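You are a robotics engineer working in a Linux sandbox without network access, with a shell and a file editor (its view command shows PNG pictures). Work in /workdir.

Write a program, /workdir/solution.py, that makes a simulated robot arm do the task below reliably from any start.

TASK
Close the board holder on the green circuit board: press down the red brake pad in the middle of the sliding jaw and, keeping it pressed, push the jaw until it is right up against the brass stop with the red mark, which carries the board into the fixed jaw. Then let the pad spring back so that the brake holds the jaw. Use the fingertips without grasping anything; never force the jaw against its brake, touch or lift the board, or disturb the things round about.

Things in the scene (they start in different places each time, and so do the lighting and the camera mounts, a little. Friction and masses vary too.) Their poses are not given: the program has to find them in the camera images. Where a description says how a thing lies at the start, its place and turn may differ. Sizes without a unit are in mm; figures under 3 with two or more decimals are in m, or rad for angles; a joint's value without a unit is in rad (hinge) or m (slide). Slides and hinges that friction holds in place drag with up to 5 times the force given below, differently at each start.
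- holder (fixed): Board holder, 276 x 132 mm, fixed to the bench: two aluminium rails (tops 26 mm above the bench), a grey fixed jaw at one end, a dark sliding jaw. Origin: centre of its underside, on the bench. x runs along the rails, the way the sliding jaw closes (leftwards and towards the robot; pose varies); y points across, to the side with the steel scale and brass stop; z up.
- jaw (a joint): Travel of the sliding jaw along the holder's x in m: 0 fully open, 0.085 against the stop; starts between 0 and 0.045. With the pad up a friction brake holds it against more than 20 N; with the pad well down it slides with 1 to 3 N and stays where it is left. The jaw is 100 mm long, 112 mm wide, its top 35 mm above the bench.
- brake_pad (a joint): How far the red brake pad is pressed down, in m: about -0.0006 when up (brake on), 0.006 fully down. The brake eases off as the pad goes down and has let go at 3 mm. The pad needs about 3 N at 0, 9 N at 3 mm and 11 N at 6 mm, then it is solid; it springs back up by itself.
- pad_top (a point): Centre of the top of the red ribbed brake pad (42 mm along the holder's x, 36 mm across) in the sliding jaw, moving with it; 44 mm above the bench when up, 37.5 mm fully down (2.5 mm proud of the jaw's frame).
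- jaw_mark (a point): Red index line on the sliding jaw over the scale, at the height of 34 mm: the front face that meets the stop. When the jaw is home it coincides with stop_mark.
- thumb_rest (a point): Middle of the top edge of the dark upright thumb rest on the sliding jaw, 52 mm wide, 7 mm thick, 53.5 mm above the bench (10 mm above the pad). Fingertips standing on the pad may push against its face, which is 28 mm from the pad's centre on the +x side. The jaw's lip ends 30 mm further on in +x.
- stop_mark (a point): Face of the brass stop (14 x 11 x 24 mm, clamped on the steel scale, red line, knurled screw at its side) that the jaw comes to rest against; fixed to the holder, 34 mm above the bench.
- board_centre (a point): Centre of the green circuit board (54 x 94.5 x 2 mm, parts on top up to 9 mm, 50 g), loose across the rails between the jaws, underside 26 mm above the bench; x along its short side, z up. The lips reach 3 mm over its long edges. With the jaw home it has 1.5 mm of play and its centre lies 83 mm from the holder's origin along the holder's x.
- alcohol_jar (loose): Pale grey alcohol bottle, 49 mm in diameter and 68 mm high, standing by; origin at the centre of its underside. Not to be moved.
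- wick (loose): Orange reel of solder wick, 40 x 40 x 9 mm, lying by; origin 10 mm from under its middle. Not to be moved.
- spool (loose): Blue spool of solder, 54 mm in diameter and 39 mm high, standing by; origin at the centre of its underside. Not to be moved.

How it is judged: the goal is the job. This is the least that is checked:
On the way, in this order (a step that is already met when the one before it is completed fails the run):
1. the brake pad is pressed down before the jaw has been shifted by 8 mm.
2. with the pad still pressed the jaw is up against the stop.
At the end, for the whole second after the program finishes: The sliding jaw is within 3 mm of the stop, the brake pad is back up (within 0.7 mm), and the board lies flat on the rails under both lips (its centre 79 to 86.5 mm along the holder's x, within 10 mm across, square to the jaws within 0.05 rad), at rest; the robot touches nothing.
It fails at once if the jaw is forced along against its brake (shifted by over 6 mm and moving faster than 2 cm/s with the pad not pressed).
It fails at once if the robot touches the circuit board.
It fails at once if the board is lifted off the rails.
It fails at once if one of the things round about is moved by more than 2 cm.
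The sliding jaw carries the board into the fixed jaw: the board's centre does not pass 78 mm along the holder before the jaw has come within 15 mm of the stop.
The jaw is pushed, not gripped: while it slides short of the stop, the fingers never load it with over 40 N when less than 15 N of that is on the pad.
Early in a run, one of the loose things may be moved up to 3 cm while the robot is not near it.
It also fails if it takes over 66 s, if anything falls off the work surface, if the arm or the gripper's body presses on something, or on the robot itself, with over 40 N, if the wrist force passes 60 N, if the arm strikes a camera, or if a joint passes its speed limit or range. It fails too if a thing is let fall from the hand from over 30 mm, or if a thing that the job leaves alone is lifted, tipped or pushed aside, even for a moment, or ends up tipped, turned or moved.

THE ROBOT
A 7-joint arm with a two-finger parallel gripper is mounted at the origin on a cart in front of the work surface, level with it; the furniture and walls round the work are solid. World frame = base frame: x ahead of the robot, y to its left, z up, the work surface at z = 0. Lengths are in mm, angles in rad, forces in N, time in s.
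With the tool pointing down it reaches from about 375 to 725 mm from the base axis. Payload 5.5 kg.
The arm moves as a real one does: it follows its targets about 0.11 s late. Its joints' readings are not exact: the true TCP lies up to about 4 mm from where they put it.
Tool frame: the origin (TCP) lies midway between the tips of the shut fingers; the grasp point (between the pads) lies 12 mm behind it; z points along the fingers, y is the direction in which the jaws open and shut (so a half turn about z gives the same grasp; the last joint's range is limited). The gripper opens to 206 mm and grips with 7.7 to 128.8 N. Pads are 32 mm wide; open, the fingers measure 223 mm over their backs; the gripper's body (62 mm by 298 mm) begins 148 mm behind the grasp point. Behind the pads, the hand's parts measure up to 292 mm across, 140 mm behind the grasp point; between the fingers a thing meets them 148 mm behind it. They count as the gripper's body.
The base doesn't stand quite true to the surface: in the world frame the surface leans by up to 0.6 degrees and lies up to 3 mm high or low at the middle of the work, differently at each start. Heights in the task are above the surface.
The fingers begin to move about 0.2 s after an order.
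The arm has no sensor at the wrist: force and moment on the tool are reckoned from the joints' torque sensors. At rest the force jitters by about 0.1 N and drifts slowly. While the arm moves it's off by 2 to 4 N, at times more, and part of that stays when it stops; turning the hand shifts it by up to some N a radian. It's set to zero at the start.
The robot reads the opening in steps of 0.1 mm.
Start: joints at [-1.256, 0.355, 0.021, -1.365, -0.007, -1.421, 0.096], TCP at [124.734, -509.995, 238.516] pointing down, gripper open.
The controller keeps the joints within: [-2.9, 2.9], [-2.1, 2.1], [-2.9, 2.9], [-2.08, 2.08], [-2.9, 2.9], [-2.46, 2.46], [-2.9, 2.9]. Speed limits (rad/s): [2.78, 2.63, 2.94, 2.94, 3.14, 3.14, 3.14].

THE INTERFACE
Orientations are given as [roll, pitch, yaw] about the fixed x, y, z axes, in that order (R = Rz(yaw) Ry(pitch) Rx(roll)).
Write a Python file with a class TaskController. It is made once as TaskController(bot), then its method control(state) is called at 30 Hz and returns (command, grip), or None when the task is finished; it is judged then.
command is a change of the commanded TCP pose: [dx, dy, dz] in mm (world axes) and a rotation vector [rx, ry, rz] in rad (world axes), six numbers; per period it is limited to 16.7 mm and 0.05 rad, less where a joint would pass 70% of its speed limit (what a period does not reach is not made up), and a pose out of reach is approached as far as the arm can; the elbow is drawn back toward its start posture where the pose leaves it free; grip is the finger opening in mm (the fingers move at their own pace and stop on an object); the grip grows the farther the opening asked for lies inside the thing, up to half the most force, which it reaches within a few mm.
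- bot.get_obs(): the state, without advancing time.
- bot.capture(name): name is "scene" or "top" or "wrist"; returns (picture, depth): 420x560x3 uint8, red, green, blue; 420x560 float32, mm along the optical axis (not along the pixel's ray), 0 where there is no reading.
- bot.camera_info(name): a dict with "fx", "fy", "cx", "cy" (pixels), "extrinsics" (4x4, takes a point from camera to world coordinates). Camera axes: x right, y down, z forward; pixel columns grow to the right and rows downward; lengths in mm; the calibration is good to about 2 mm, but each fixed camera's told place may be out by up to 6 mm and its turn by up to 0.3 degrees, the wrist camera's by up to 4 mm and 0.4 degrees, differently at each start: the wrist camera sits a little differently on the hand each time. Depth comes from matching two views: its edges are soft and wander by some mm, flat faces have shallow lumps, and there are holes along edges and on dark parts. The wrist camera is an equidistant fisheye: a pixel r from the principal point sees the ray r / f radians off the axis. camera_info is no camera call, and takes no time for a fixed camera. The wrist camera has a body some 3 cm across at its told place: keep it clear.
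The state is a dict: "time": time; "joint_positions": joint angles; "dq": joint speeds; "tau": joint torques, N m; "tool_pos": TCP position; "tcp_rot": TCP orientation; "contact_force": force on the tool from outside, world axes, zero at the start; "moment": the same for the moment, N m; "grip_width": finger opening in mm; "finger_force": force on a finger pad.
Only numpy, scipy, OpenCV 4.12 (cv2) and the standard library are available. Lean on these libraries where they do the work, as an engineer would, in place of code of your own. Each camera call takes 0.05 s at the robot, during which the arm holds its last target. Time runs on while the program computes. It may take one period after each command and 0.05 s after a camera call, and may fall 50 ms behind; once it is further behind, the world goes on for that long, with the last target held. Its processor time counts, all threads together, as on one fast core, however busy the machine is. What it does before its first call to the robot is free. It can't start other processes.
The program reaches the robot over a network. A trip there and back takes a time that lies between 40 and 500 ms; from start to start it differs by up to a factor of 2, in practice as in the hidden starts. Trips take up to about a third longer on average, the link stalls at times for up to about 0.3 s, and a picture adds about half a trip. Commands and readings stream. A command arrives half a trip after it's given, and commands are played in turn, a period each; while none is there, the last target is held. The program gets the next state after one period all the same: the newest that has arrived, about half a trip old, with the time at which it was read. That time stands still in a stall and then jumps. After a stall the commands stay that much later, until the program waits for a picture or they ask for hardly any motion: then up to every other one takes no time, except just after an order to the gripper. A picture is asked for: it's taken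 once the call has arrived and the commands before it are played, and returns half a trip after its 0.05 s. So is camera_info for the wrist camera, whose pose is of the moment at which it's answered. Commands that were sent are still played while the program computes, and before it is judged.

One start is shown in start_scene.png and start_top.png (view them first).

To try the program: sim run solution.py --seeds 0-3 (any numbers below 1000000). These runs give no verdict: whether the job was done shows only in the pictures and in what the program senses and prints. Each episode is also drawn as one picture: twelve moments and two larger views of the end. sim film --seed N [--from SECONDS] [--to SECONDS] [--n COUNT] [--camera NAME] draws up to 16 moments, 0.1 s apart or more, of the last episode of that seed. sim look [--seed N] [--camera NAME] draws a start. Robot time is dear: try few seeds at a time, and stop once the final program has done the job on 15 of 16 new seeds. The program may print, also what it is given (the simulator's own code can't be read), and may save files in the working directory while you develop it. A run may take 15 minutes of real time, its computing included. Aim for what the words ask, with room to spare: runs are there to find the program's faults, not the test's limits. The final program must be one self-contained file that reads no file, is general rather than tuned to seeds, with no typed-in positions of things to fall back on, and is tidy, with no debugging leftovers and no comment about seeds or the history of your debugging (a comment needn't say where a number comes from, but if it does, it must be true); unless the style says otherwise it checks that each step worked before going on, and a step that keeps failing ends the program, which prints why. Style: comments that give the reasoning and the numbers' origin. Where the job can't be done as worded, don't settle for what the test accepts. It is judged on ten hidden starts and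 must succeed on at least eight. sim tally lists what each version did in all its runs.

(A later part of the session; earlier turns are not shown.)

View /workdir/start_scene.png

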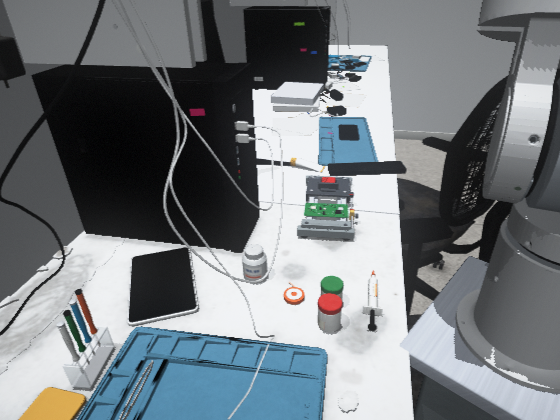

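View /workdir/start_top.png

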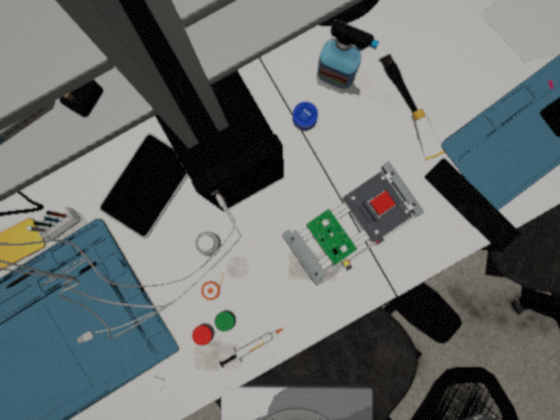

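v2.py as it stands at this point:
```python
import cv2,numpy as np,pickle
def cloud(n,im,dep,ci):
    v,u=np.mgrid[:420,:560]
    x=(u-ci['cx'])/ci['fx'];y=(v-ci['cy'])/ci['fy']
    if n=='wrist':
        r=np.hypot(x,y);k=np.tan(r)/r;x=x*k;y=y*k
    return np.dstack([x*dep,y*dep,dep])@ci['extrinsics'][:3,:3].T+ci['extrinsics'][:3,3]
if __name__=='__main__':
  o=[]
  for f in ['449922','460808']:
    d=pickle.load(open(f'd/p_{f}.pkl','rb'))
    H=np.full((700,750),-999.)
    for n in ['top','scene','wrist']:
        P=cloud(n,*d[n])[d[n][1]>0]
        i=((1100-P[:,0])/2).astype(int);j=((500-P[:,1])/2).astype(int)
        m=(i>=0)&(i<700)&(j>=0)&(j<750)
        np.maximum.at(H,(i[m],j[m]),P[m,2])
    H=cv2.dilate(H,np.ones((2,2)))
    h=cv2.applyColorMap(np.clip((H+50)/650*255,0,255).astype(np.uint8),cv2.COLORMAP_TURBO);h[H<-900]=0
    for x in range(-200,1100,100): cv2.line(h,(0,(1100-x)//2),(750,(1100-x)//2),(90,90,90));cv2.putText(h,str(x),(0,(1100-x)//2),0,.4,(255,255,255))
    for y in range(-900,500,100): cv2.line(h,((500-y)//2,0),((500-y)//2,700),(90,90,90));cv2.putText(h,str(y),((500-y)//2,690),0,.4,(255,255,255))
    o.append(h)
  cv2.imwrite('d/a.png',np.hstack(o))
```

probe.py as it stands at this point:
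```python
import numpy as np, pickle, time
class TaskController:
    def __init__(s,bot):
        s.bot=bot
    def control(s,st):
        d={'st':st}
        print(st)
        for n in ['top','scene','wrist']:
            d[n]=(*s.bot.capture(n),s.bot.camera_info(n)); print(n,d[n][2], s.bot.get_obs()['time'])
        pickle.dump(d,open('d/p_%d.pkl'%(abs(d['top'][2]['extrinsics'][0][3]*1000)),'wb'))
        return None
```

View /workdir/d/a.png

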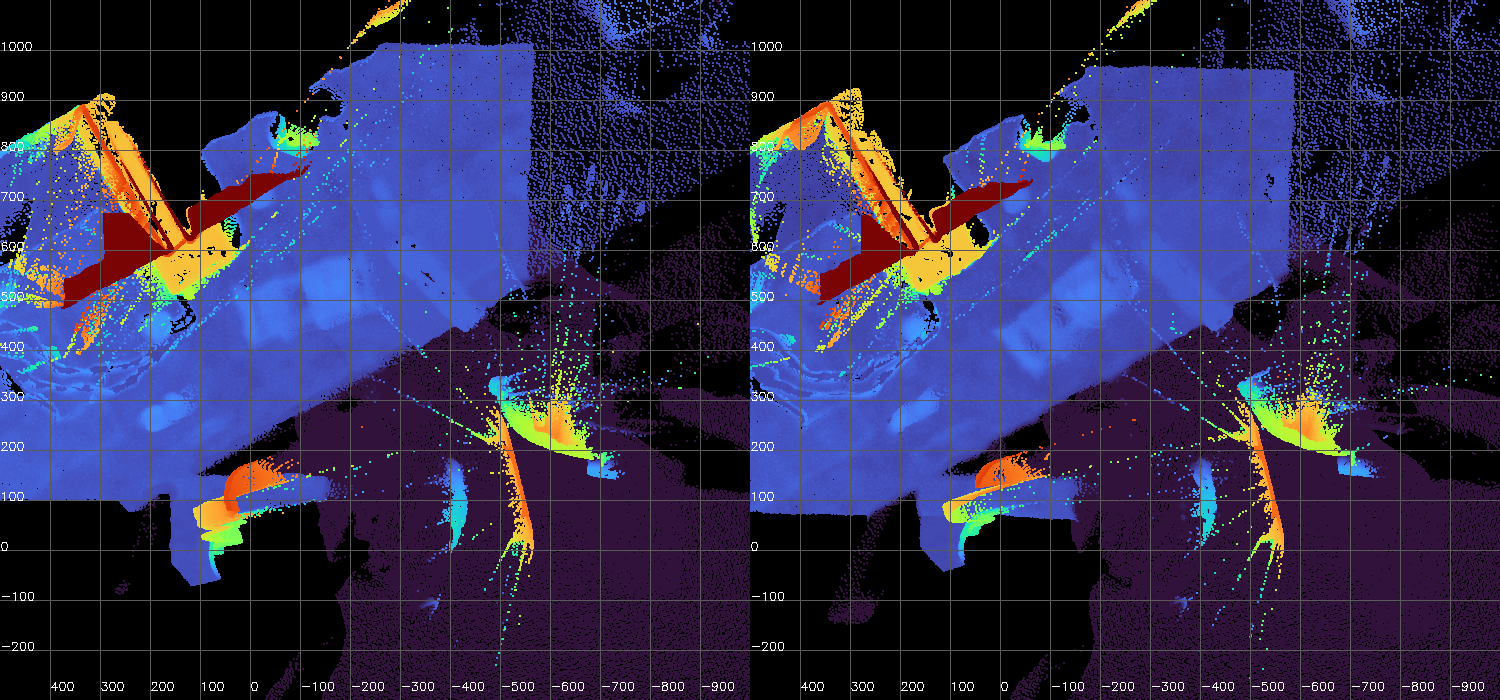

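```bash
cd /workdir; cat > v3.py <<'E'
from v2 import *
np.set_printoptions(linewidth=200)
d=pickle.load(open(f'd/p_449922.pkl','rb'))
for n in ['wrist','scene','top']:
    dep=d[n][1]
    ok=(cv2.erode(dep,np.ones((5,5)))>0)&(cv2.dilate(dep,np.ones((5,5)))-cv2.erode(dep,np.ones((5,5)))<0.12*dep)
    P=cloud(n,*d[n])[ok]
    ys=np.arange(-250,-751,-25)
    print(n);print('    ',' '.join('%4d'%y for y in ys))
    for x in range(425,-26,-25):
        r=[]
        for y in ys:
            z=P[(abs(P[:,0]-x)<13)&(abs(P[:,1]-y)<13)&(P[:,2]>30),2]
            r.append('%4d'%z.max() if len(z) else '   .')
        print('%4d'%x,' '.join(r))
cv2.imwrite('d/a.png',cv2.resize((255*(d['wrist'][0][...,::-1]/255)**.5).astype(np.uint8),None,fx=2,fy=2))
E
python3 v3.py
```

View /workdir/d/a.png

```text
wrist
     -250 -275 -300 -325 -350 -375 -400 -425 -450 -475 -500 -525 -550 -575 -600 -625 -650 -675 -700 -725 -750
 425    .    .    .    .    .    .    .    .    .    .    .    .    .    .    .    .    .    .    .    .    .
 400    .    .    .    .    .    .    .    .    .    .    .    .    .    .    .    .    .    .    .    .    .
 375    .    .    .    .    .    .    .    .    .    .    .    .    .    .    .    .    .    .    .    .    .
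 350    .    .    .    .    .    .    .    .    .    .    .    .    .    .    .    .    .    .    .    .    .
 325    .    .    .    .    .    .    .    .    .    .    .    .    .    .    .    .    .    .    .    .    .
 300    .    .    .    .    .    .    .    .    .    .    .    .    .    .    .    .    .    .    .    .    .
 275    .    .    .    .    .    .    .    .    .    .  397  277    .    .    .    .    .    .    .    .    .
 250    .    .    .    .    .    .    .    .    .    .  420  420  295  416  417    .    .    .    .    .    .
 225    .    .    .    .    .    .    .    .    .  357  423  447  295  303  431  431  359  305    .    .    .
 200    .    .    .    .    .    .    .    .    .    .    .  454    .  293  300  380  305  305  223    .    .
 175    .    .    .    .    .    .   34   34    .    .    .  454    .    .    .    .  289  290  247    .    .
 150    .    .    .    .    .    .   66   76    .    .    .  453  450    .    .    .    .   93   93   92    .
 125    .    .    .    .    .    .    .  103    .    .    .  449  453    .    .    .    .    .    .    .    .
 100    .    .    .    .    .    .  127  125    .    .    .    .  454    .    .    .    .    .    .    .    .
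  75    .    .    .    .    .    .  140  136    .    .    .    .  454    .    .    .    .    .    .    .    .
  50    .    .    .    .    .    .  145  140    .    .    .    .  443  416    .    .    .    .    .    .    .
  25    .    .    .    .    .    .  139    .    .    .    .  358  416  416    .    .    .    .    .    .    .
   0    .    .    .    .    .    .    .    .    .    .    .    .    .  392    .    .    .    .    .    .    .
 -25    .    .    .    .    .    .    .    .    .    .    .    .    .    .    .    .    .    .    .    .    .
scene
     -250 -275 -300 -325 -350 -375 -400 -425 -450 -475 -500 -525 -550 -575 -600 -625 -650 -675 -700 -725 -750
 425    .    .    .    .    .    .    .    .    .    .    .    .    .    .    .    .    .    .    .    .    .
 400    .    .    .    .    .    .    .    .    .    .    .    .    .    .    .    .    .    .    .    .    .
 375    .    .    .    .    .    .    .    .    .    .    .    .    .    .    .    .    .    .    .    .    .
 350    .    .    .    .    .    .    .    .    .    .    .    .    .    .    .    .    .    .    .    .    .
 325    .    .    .    .    .    .    .    .    .   78  111   54    .    .    .    .    .    .    .    .    .
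 300    .    .    .    .    .    .    .    .    .    .  157   54    .    .    .    .    .    .    .    .    .
 275    .    .    .    .    .    .    .    .    .    .  178  257    .    .    .    .    .    .    .    .    .
 250    .    .    .    .    .    .    .    .    .    .    .  262  262    .    .    .    .    .    .    .    .
 225    .    .    .    .    .    .    .    .    .    .    .    .    .    .    .    .    .    .    .    .    .
 200    .    .    .    .    .    .    .    .    .    .    .    .    .    .    .    .    .    .    .    .    .
 175    .    .    .    .    .    .    .    .    .    .    .    .    .    .    .    .    .    .    .    .    .
 150    .    .    .    .    .    .    .    .    .    .    .    .    .    .    .    .    .    .    .    .    .
 125    .    .    .    .    .    .    .    .    .    .    .    .    .    .    .    .    .    .    .    .    .
 100    .    .    .    .    .    .    .    .    .    .    .    .    .    .    .    .    .    .    .    .    .
  75    .    .    .    .    .    .    .    .    .    .    .    .    .    .    .    .    .    .    .    .    .
  50    .    .    .    .    .    .    .    .    .    .    .    .    .    .    .    .    .    .    .    .    .
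  25    .    .    .    .    .    .    .    .    .    .    .    .    .    .    .    .    .    .    .    .    .
   0    .    .    .    .    .    .    .    .    .    .    .    .    .    .    .    .    .    .    .    .    .
 -25    .    .    .    .    .    .    .    .    .    .    .    .    .    .    .    .    .    .    .    .    .
top
     -250 -275 -300 -325 -350 -375 -400 -425 -450 -475 -500 -525 -550 -575 -600 -625 -650 -675 -700 -725 -750
 425    .    .    .    .    .    .    .    .    .    .    .    .    .    .    .    .    .    .    .    .    .
 400    .    .    .    .    .    .    .    .    .    .    .    .    .    .    .    .    .    .    .    .    .
 375    .    .    .    .    .    .    .    .    .    .    .    .    .    .    .    .    .    .    .    .    .
 350    .    .    .    .    .    .    .    .    .    .    .    .    .    .    .    .    .    .    .    .    .
 325    .    .    .    .    .    .    .    .    .  134  137    .    .    .    .    .    .    .    .    .    .
 300    .    .    .    .    .    .    .    .    .    .    .    .    .    .    .    .    .    .    .    .    .
 275    .    .    .    .    .    .    .    .    .    .    .    .    .    .    .    .    .    .    .    .    .
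 250    .    .    .    .    .    .    .    .    .    .    .    .    .    .    .    .    .    .    .    .    .
 225    .    .    .    .    .    .    .    .    .    .    .    .    .    .    .    .    .    .    .    .    .
 200    .    .    .    .    .    .    .    .    .    .    .    .    .    .    .    .    .    .    .    .    .
 175    .    .    .    .    .    .    .    .    .    .    .    .    .    .    .    .    .    .    .    .    .
 150    .    .    .    .    .    .   73    .    .    .    .    .    .    .    .    .    .    .    .    .    .
 125    .    .    .    .    .    .   90   81    .    .    .    .    .    .    .    .    .    .    .    .    .
 100    .    .    .    .    .    .    .    .    .    .    .    .    .    .    .    .    .    .    .    .    .
  75    .    .    .    .    .    .    .    .    .    .    .    .    .    .    .    .    .    .    .    .    .
  50    .    .    .    .    .    .    .    .    .    .    .    .    .    .    .    .    .    .    .    .    .
  25    .    .    .    .    .    .    .    .    .    .    .    .    .    .    .    .    .    .    .    .    .
   0    .    .    .    .    .    .    .    .    .    .    .    .    .    .    .    .    .    .    .    .    .
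 -25    .    .    .    .    .    .    .    .    .    .    .    .    .    .    .    .    .    .    .    .    .
```

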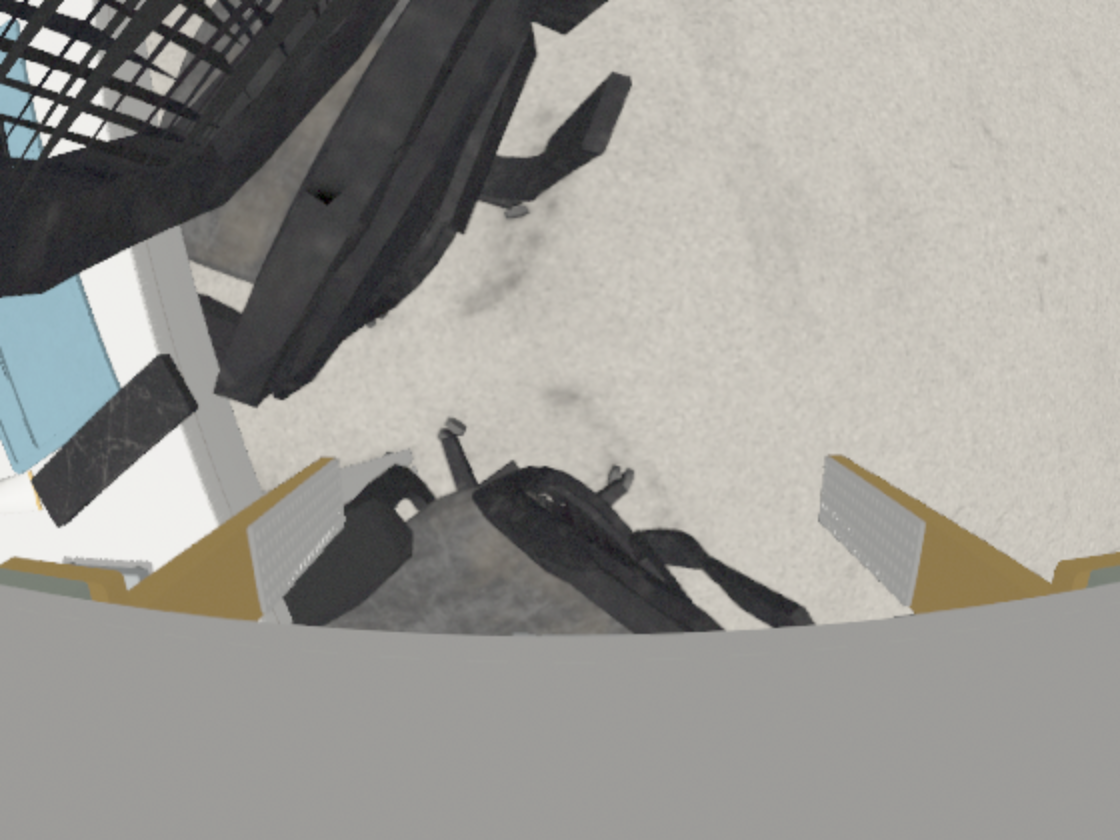

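```bash
cd /workdir; cat > probe.py <<'E'
import numpy as np, pickle, cv2
from scipy.spatial.transform import Rotation as Rot
def cloud(n,im,dep,ci):
    v,u=np.mgrid[:420,:560]
    x=(u-ci['cx'])/ci['fx'];y=(v-ci['cy'])/ci['fy']
    return np.dstack([x*dep,y*dep,dep])@ci['extrinsics'][:3,:3].T+ci['extrinsics'][:3,3]
class TaskController:
    def __init__(s,bot):
        s.bot=bot; s.g=s.run(); s.d={'log':[]}
    def control(s,st):
        s.st=st
        c=next(s.g,None)
        s.d['log'].append((st,s.p.copy()))
        if c is None:
            pickle.dump(s.d,open('d/q_%d.pkl'%(abs(s.d['top'][2]['extrinsics'][0][3]*1000)),'wb')); return None
        return c,0.
    def cap(s,k,n):
        s.d[k]=(*s.bot.capture(n),s.bot.camera_info(n)); s.d[k+'_st']=s.bot.get_obs(); return s.d[k]
    def step(s,p,yaw):
        R=Rot.from_euler('xyz',[np.pi,0,yaw])
        c=np.r_[p-s.p,(R*s.R.inv()).as_rotvec()]; s.p=np.array(p,float);s.R=R;s.yaw=yaw
        return c
    def move(s,p,yaw,T,polar=False):
        f=(lambda p:np.array([np.hypot(*p[:2]),np.arctan2(p[1],p[0]),p[2]])) if polar else np.array
        a,b,y0=f(s.p),f(p),s.yaw
        for t in np.linspace(0,1,int(T*30)+1)[1:]:
            k=t*t*(3-2*t);q=a+(b-a)*k
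            if polar:q=np.array([q[0]*np.cos(q[1]),q[0]*np.sin(q[1]),q[2]])
            yield s.step(q,y0+(yaw-y0)*k)
    def wait(s,T):
        for i in range(int(T*30)): yield np.zeros(6)
    def run(s):
        s.p=s.st['tool_pos'].copy();s.R=Rot.from_euler('xyz',s.st['tcp_rot']);s.yaw=s.st['tcp_rot'][2]
        im,dep,ci=s.cap('top','top');P=cloud('top',im,dep,ci)
        f=im.astype(float);r,g,b=f.transpose(2,0,1)
        def blobs(m):
            n,l,stt,_=cv2.connectedComponentsWithStats(cv2.morphologyEx(m.astype(np.uint8),cv2.MORPH_CLOSE,np.ones((5,5))))
            return [(stt[i,4],P[(l==i)&(dep>0)].mean(0)) for i in range(1,n) if stt[i,4]>150]
        G=max(blobs((g>1.4*r)&(g>1.2*b)&(g>50)),key=lambda t:t[0])[1]
        Rd=min(blobs((r>1.8*g)&(r>1.8*b)&(r>70)),key=lambda t:np.linalg.norm(t[1]-G))[1]
        a=np.arctan2(*(G-Rd)[1::-1]);print(G,Rd,np.degrees(a))
        ex=np.array([np.cos(a),np.sin(a),0]);ey=np.array([-ex[1],ex[0],0])
        q=s.p*430/np.hypot(*s.p[:2]);q[2]=280
        yield from s.move(q,s.yaw,1.2)
        v=(G+Rd)/2+70*ey;v[2]=240
        yield from s.move(v,a-np.pi/2,3,True)
        v[2]=100
        yield from s.move(v,a-np.pi/2,1.2)
        yield from s.wait(.8)
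        print(s.p,s.st)
        s.cap('w1','wrist');s.cap('s1','scene')
        v=Rd.copy();v[2]=75
        yield from s.move(v,a-np.pi/2,1.2)
        yield from s.wait(.8)
        print(s.p,s.st)
        s.cap('w2','wrist');s.cap('s2','scene');s.cap('t2','top')
E
sim run probe.py --seeds 0-1; cat > v4.py <<'E'
import cv2,numpy as np,pickle
rows=[]
for f in ['449922','460808']:
    d=pickle.load(open(f'd/q_{f}.pkl','rb'))
    rows.append(np.hstack([d[k][0][...,::-1] for k in ['w1','w2','s2','t2']]))
cv2.imwrite('d/a.png',np.vstack(rows))
E
python3 v4.py
```

View /workdir/d/a.png

```text
seed 0: ran (13.97 s)
  peaks (forces smoothed over 0.04 s; joint_speed as a share of its limit): {'wrist_N': 1.8, 'joint_speed': 0.15}
  printed:
    [486.52319112 -45.69810682  33.8614305 ] [ 526.56460736 -172.4770794    47.81691035] 107.52801401062207
    [ 439.7940125  -130.16963806  100.        ] {'time': 6.6333, 'joint_positions': array([-0.26369928,  0.30493908,  0.09710771, -1.84061261, -0.03560121,
           -0.99772152, -0.45831561]), 'dq': array([ 0.05774427,  0.02013883, -0.07239905,  0.0402948 ,  0.02912533,
            0.00139183, -0.02483514]), 'tau': array([ 20.09133346, -21.378908  , -13.77066434,  38.07204746,
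             4.61133808,   6.58953433,  -0.22930379]), 'tool_pos': array([ 438.55653112, -130.95355005,  100.35044144]), 'tcp_rot': array([3.14090308e+00, 4.04129671e-04, 3.06580692e-01]), 'contact_force': array([-6.39230843, -3.63329764, -0.34062325]), 'moment': array([-0.66323338,  1.10672883,  0.30244074]), 'finger_force': 0.0, 'grip_width': 0.428}
    [ 526.56460736 -172.4770794    75.        ] {'time': 10.25, 'joint_positions': array([-0.27688034,  0.52265277,  0.06134343, -1.57359202, -0.03704746,
           -1.04609083, -0.51105896]), 'dq': array([ 0.01901632,  0.0002403 , -0.04396492,  0.00310305,  0.0002095 ,
           -0.00035682, -0.00920901]), 'tau': array([ 23.9353591 , -47.72490358, -13.59821741,  39.48507337,
             5.23868526,  -3.09764762,  -0.20162015]), 'tool_pos': array([ 525.67890381, -174.99147698,   75.43530712]), 'tcp_rot': array([3.14015114e+00, 4.16922623e-04, 3.05902926e-01]), 'contact_force': array([-6.76694855, -4.82090635,  0.09482515]), 'moment': array([-0.80823875,  1.13992898,  0.29729043]), 'finger_force': 0.0, 'grip_width': 0.428}
seed 1: ran (13.91 s)
  peaks (forces smoothed over 0.04 s; joint_speed as a share of its limit): {'wrist_N': 1.79, 'joint_speed': 0.17}
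  printed:
    [440.2418628  -85.4139124   24.65301655] [ 520.17417041 -179.27311746   42.01748192] 130.41835554510484
    [ 426.91487224 -177.72898358  100.        ] {'time': 6.575, 'joint_positions': array([-0.37187185,  0.31229726,  0.09801472, -1.82988311, -0.03648246,
           -1.00181223, -0.96511274]), 'dq': array([ 0.05686213,  0.01882445, -0.0710972 ,  0.03842677,  0.03046622,
            0.00010093, -0.02482674]), 'tau': array([ 14.82419213, -20.6486389 , -19.10529007,  37.08287882,
             2.16115274,   5.23720078,   0.05201569]), 'tool_pos': array([ 425.43322194, -178.42845916,  100.29553136]), 'tcp_rot': array([-3.14138082e+00,  9.34823432e-04,  7.06226092e-01]), 'contact_force': array([-1.08938336,  7.22778226, -0.11155727]), 'moment': array([0.15740144, 0.06683071, 0.56804015]), 'finger_force': 0.0, 'grip_width': 0.428}
    [ 520.17417041 -179.27311746   75.        ] {'time': 10.15, 'joint_positions': array([-0.29268363,  0.51338416,  0.06885385, -1.58783569, -0.04087731,
           -1.04107288, -0.92115333]), 'dq': array([ 0.01960827,  0.00312732, -0.05423038,  0.01610137,  0.01196929,
           -0.00186747, -0.0191988 ]), 'tau': array([ 1.38752521e+01, -3.79154520e+01, -2.11750843e+01,  3.68605390e+01,
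            3.14024652e+00, -4.30460622e+00,  5.87097522e-03]), 'tool_pos': array([ 520.32515419, -179.57248521,   75.78848854]), 'tcp_rot': array([3.14017542e+00, 7.95014810e-04, 7.09109944e-01]), 'contact_force': array([-0.75895466,  6.17901532,  0.87027984]), 'moment': array([ 0.12846358, -0.00135079,  0.52874916]), 'finger_force': 0.0, 'grip_width': 0.428}
seed 0 drawn, picture: /workdir/pics/film_4_0.png
seed 1 drawn, picture: /workdir/pics/film_4_1.png
2 run
```

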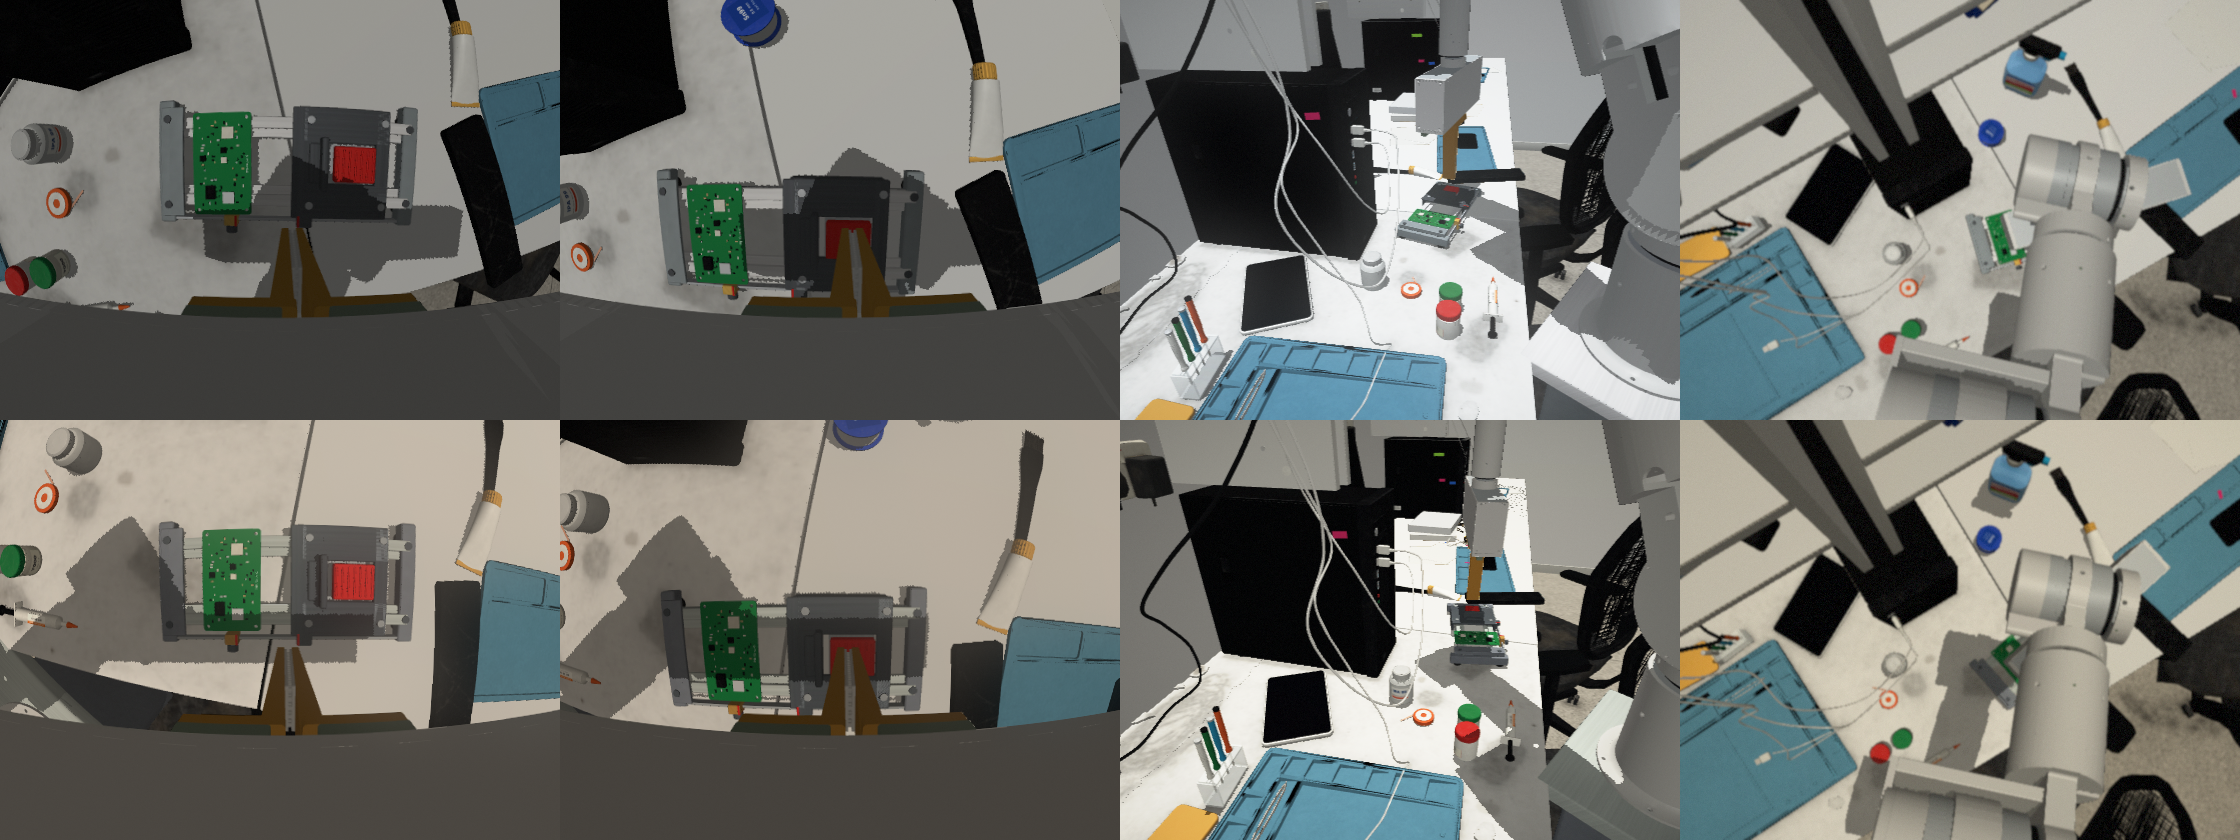

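```bash
cd /workdir; cat > v5.py <<'E'
from v2 import *
np.set_printoptions(precision=2,suppress=True,linewidth=200)
rows=[]
for f,c,a in [('449922',(506,-109),107.5),('460808',(480,-132),130.4)]:
    d=pickle.load(open(f'd/q_{f}.pkl','rb'))
    im,dep,ci=d['w1'];a=np.radians(a)
    ex=np.array([np.cos(a),np.sin(a),0]);ey=np.array([-ex[1],ex[0],0])
    Y,X=np.mgrid[-80:100:1/3,160:-160:-1/3]
    W=np.array([*c,35])+X[...,None]*ex+Y[...,None]*ey
    E=ci['extrinsics'];C=(W-E[:3,3])@E[:3,:3];r=np.hypot(C[...,0],C[...,1]);k=np.arctan2(r,C[...,2])/r
    u=(C[...,0]*k*ci['fx']+ci['cx']).astype('f');v=(C[...,1]*k*ci['fy']+ci['cy']).astype('f')
    P=cloud('wrist',im,dep,ci)
    z=cv2.remap(P[...,2].astype('f'),u,v,0)
    h=cv2.applyColorMap(np.clip((z+10)/70*255,0,255).astype(np.uint8),cv2.COLORMAP_TURBO)
    rows.append(np.hstack([(255*(cv2.remap(im[...,::-1],u,v,cv2.INTER_CUBIC)/255)**.7).astype(np.uint8),h]))
    for st,p in d['log'][::6]: print('%.2f'%st['time'],p,st['tool_pos']-p,st['contact_force'],st['dq'][2].round(3),st['grip_width'])
cv2.imwrite('d/a.png',np.vstack(rows))
E
python3 v5.py
```

View /workdir/d/a.png

View /workdir/pics/film_4_0.png

```text
0.00 [ 124.61 -509.38  238.2 ] [ 0.05 -0.21 -0.1 ] [0. 0. 0.] -0.001 205.547
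0.58 [ 122.44 -500.51  242.24] [ 2.22 -9.08 -4.14] [-0.03  0.   -0.09] -0.0 205.547
0.82 [ 117.99 -482.29  250.55] [  6.68 -27.3  -12.44] [-0.03 -0.03 -0.09] 0.0 205.547
1.03 [ 112.49 -459.81  260.8 ] [ 11.64 -48.24 -21.39] [ 0.81 -1.11 -0.63] -0.006 202.65800000000002
1.23 [ 107.2  -438.18  270.66] [ 12.69 -57.53 -25.18] [ 0.84 -1.37 -1.32] -0.073 159.002
1.37 [ 103.36 -422.51  277.8 ] [ 13.44 -57.94 -25.21] [-0.5  -0.64 -0.71] -0.067 122.836
1.62 [ 102.34 -417.65  279.99] [  7.85 -32.77 -13.86] [ 0.31  0.03 -1.02] -0.061 56.709999999999994
1.80 [ 109.79 -416.26  279.31] [ -3.9  -16.54  -5.25] [ 0.35 -0.17 -1.68] -0.047 11.984
1.98 [ 127.11 -412.48  277.74] [-24.11  -8.34   1.84] [ 0.91  0.8  -1.51] -0.025 0.428
2.18 [ 152.54 -405.55  275.4 ] [-49.55 -12.47   5.36] [-0.19  0.42 -2.38] -0.0 0.428
2.38 [ 184.14 -394.55  272.46] [-73.91 -21.     7.52] [-3.1   0.21 -1.89] 0.081 0.428
2.61 [ 219.82 -378.68  269.03] [-83.62 -29.58   7.49] [-1.28 -0.04 -0.7 ] 0.136 0.428
2.83 [ 257.36 -357.56  265.28] [-94.32 -44.08   8.95] [-3.5  -0.37 -0.48] 0.102 0.428
2.98 [ 294.59 -331.35  261.33] [-110.45  -63.4    11.43] [-3.57  0.02 -0.5 ] 0.183 0.428
3.23 [ 329.54 -300.88  257.34] [-100.55  -73.29   11.14] [-3.97 -1.22  0.74] 0.185 0.428
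3.43 [ 360.61 -267.55  253.44] [-92.47 -83.22  11.09] [-5.58 -1.15 -1.09] 0.19 0.428
3.62 [ 386.71 -233.32  249.78] [-83.28 -91.1   10.94] [-5.29 -2.66 -1.71] 0.183 0.428
3.81 [ 407.34 -200.46  246.5 ] [-72.44 -95.3   10.6 ] [-5.45 -2.78 -0.72] 0.169 0.428
4.01 [ 422.53 -171.39  243.74] [-57.19 -90.65   9.84] [-6.28 -1.7  -0.37] 0.146 0.428
4.16 [ 432.69 -148.54  241.65] [-47.78 -87.71   9.68] [-5.91 -2.41 -0.4 ] 0.124 0.428
4.38 [ 438.32 -134.18  240.36] [-30.52 -66.18   8.44] [-7.16 -3.63 -1.34] 0.084 0.428
4.57 [ 439.79 -130.17  239.68] [-17.02 -42.     7.62] [-6.39 -3.99 -0.29] 0.042 0.428
4.83 [ 439.79 -130.17  226.18] [ -4.5  -12.89  16.22] [-6.75 -4.69 -0.82] -0.001 0.428
4.97 [ 439.79 -130.17  198.42] [-0.88 -2.05 41.98] [-6.94 -3.96 -1.5 ] -0.067 0.428
5.22 [ 439.79 -130.17  164.17] [-1.07 -1.08 73.64] [-8.04 -4.52  0.55] -0.14 0.428
5.41 [ 439.79 -130.17  131.23] [ 3.88 -2.85 94.65] [-5.93 -4.2   1.78] -0.14 0.428
5.63 [ 439.79 -130.17  107.35] [ 0.52 -1.51 84.39] [-7.12 -3.77  0.48] -0.142 0.428
5.82 [ 439.79 -130.17  100.  ] [ 0.18 -0.68 59.82] [-6.9  -3.41  0.12] -0.133 0.428
6.01 [ 439.79 -130.17  100.  ] [-0.61  0.14 28.31] [-6.21 -3.38 -0.42] -0.119 0.428
6.17 [ 439.79 -130.17  100.  ] [-1.23  0.16  8.08] [-6.18 -3.36 -0.72] -0.102 0.428
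6.43 [ 439.79 -130.17  100.  ] [-1.79 -1.54 -0.33] [-5.68 -3.89  0.03] -0.077 0.428
6.63 [ 439.99 -130.27   99.94] [-1.43 -0.69  0.41] [-6.39 -3.63 -0.34] -0.072 0.428
8.44 [ 448.36 -134.35   97.53] [-7.98  3.62  2.88] [-6.9  -3.12 -0.85] 0.0 0.428
8.62 [ 465.57 -142.74   92.57] [-25.58  12.08   7.84] [-6.84 -3.44 -0.95] 0.001 0.428
8.80 [ 486.79 -153.08   86.46] [-46.51  22.74  13.78] [-7.14 -3.35 -0.7 ] 0.0 0.428
9.04 [ 507.21 -163.04   80.58] [-53.62  27.08  16.4 ] [-8.87 -4.59 -0.37] -0.024 0.428
9.25 [ 522.01 -170.26   76.31] [-49.14  26.9   14.39] [-8.07 -3.51  0.55] 0.001 0.428
9.44 [ 526.56 -172.48   75.  ] [-34.52  15.68   9.94] [-8.25 -3.68 -0.46] 0.007 0.428
9.66 [ 526.56 -172.48   75.  ] [-13.38   5.31   3.83] [-7.53 -5.17 -0.2 ] 0.049 0.428
9.84 [ 526.56 -172.48   75.  ] [-1.92  0.62  0.72] [-6.49 -4.83  0.22] 0.0 0.428
10.05 [ 526.56 -172.48   75.  ] [ 0.34 -0.19  0.1 ] [-7.68 -5.02  0.71] 0.0 0.428
10.25 [ 526.56 -172.48   75.  ] [-0.89 -2.51  0.44] [-6.77 -4.82  0.09] -0.044 0.428
0.00 [ 124.61 -509.38  238.19] [ 0.05 -0.21 -0.1 ] [0. 0. 0.] 0.001 205.547
0.57 [ 122.44 -500.52  242.23] [ 2.22 -9.08 -4.13] [ 0.   -0.03  0.01] 0.0 205.547
0.76 [ 117.98 -482.29  250.54] [  6.68 -27.29 -12.45] [-0.1   0.05 -0.07] -0.0 205.547
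0.96 [ 112.48 -459.81  260.79] [ 12.15 -49.72 -22.46] [ 0.04 -0.34 -0.61] 0.0 205.547
1.19 [ 107.19 -438.18  270.65] [ 13.36 -60.38 -26.6 ] [ 0.56 -0.71 -0.31] -0.07 169.595
1.40 [ 103.36 -422.51  277.8 ] [ 12.64 -54.04 -23.39] [ 0.58 -1.05  0.75] -0.067 116.416
1.59 [ 102.32 -417.66  279.99] [  8.78 -36.52 -15.53] [ 1.16  0.25 -0.72] -0.063 67.41
1.80 [ 109.03 -416.52  279.31] [ -3.14 -16.27  -5.25] [-0.31  0.15 -0.77] -0.047 14.017
1.98 [ 124.68 -413.45  277.74] [-21.59  -7.72   1.69] [0.28 0.46 0.36] -0.027 0.428
2.18 [ 147.7 -407.8  275.4] [-44.79 -10.25   5.36] [-0.42 -0.39 -0.61] 0.0 0.428
2.38 [ 176.45 -398.83  272.46] [-67.24 -17.12   7.63] [-1.8   1.14 -0.35] 0.081 0.428
2.58 [ 209.13 -385.86  269.03] [-80.25 -24.38   8.28] [-0.99  1.5  -0.33] 0.134 0.428
2.80 [ 243.88 -368.55  265.28] [-87.03 -35.25   8.64] [-0.72  1.91 -0.64] 0.152 0.428
2.97 [ 278.83 -346.99  261.33] [-97.35 -48.55   9.63] [-0.96  1.16  0.4 ] 0.173 0.428
3.19 [ 312.25 -321.78  257.34] [-93.55 -58.13   9.81] [ 0.39  1.32 -0.16] 0.186 0.428
3.40 [ 342.66 -294.05  253.44] [-87.72 -66.46   9.71] [0.11 1.85 0.62] 0.188 0.428
3.54 [ 368.98 -265.37  249.78] [-89.47 -79.35  10.61] [ 1.71  3.49 -1.59] 0.184 0.428
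3.79 [ 390.53 -237.66  246.5 ] [-69.86 -75.02   9.41] [ 0.68  4.43 -0.72] 0.166 0.428
4.00 [ 407.04 -212.99  243.74] [-55.89 -70.36   8.98] [ 0.21  4.46 -0.64] 0.141 0.428
4.19 [ 418.54 -193.49  241.65] [-43.38 -62.49   8.74] [ 0.7   4.07 -0.41] 0.112 0.428
4.39 [ 425.15 -181.17  240.36] [-29.72 -47.66   7.78] [-0.76  5.31 -0.75] 0.073 0.428
4.58 [ 426.91 -177.73  239.68] [-16.91 -28.32   5.86] [-0.09  5.48 -0.08] 0.03 0.428
4.78 [ 426.91 -177.73  226.18] [ -6.55 -11.55  16.86] [-0.41  6.26  1.01] -0.0 0.428
4.99 [ 426.91 -177.73  198.42] [-0.89  0.91 41.29] [0.18 5.26 0.5 ] -0.104 0.428
5.19 [ 426.91 -177.73  164.17] [-0.63 -0.76 73.57] [-1.08  6.6   1.91] -0.139 0.428
5.38 [ 426.91 -177.73  131.23] [ 3.63 -2.87 93.61] [0.24 6.49 2.96] -0.139 0.428
5.58 [ 426.91 -177.73  107.35] [ 0.64 -1.5  85.98] [-0.18  6.26  1.73] -0.141 0.428
5.78 [ 426.91 -177.73  100.  ] [ 0.55 -0.7  58.66] [-0.18  6.05  1.36] -0.132 0.428
5.99 [ 426.91 -177.73  100.  ] [-0.24  0.11 23.88] [-2.04  6.49  0.82] -0.114 0.428
6.17 [ 426.91 -177.73  100.  ] [-0.89 -0.1   4.41] [-1.08  6.59 -0.27] -0.094 0.428
6.39 [ 426.91 -177.73  100.  ] [-1.78 -1.58 -0.16] [-1.7   6.88  0.72] -0.074 0.428
6.58 [ 427.13 -177.73   99.94] [-1.69 -0.7   0.35] [-1.09  7.23 -0.11] -0.071 0.428
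8.38 [ 436.12 -177.88   97.53] [-8.65 -0.44  2.89] [-1.2   6.93  0.25] -0.001 0.428
8.58 [ 454.62 -178.19   92.57] [-27.37  -0.07   7.85] [-1.17  6.83  0.08] 0.0 0.428
8.77 [ 477.43 -178.57   86.46] [-48.03   0.97  13.26] [-1.97  7.46  0.34] -0.02 0.428
8.95 [ 499.37 -178.93   80.58] [-57.15   0.62  16.11] [-2.28  6.6   0.19] -0.005 0.428
9.20 [ 515.28 -179.19   76.31] [-48.69   0.05  13.04] [-1.07  6.24  1.21] 0.003 0.428
9.33 [ 520.17 -179.27   75.  ] [-37.98  -1.14  10.32] [-1.48  7.12  0.44] 0.056 0.428
9.57 [ 520.17 -179.27   75.  ] [-13.13  -0.1    3.77] [-0.45  6.61  0.47] 0.021 0.428
9.77 [ 520.17 -179.27   75.  ] [-1.21 -0.35  0.62] [-0.89  6.78  1.36] 0.0 0.428
9.97 [ 520.17 -179.27   75.  ] [0.62 1.17 0.16] [-2.02  6.01  0.38] -0.001 0.428
10.15 [ 520.17 -179.27   75.  ] [ 0.15 -0.3   0.79] [-0.76  6.18  0.87] -0.054 0.428
```

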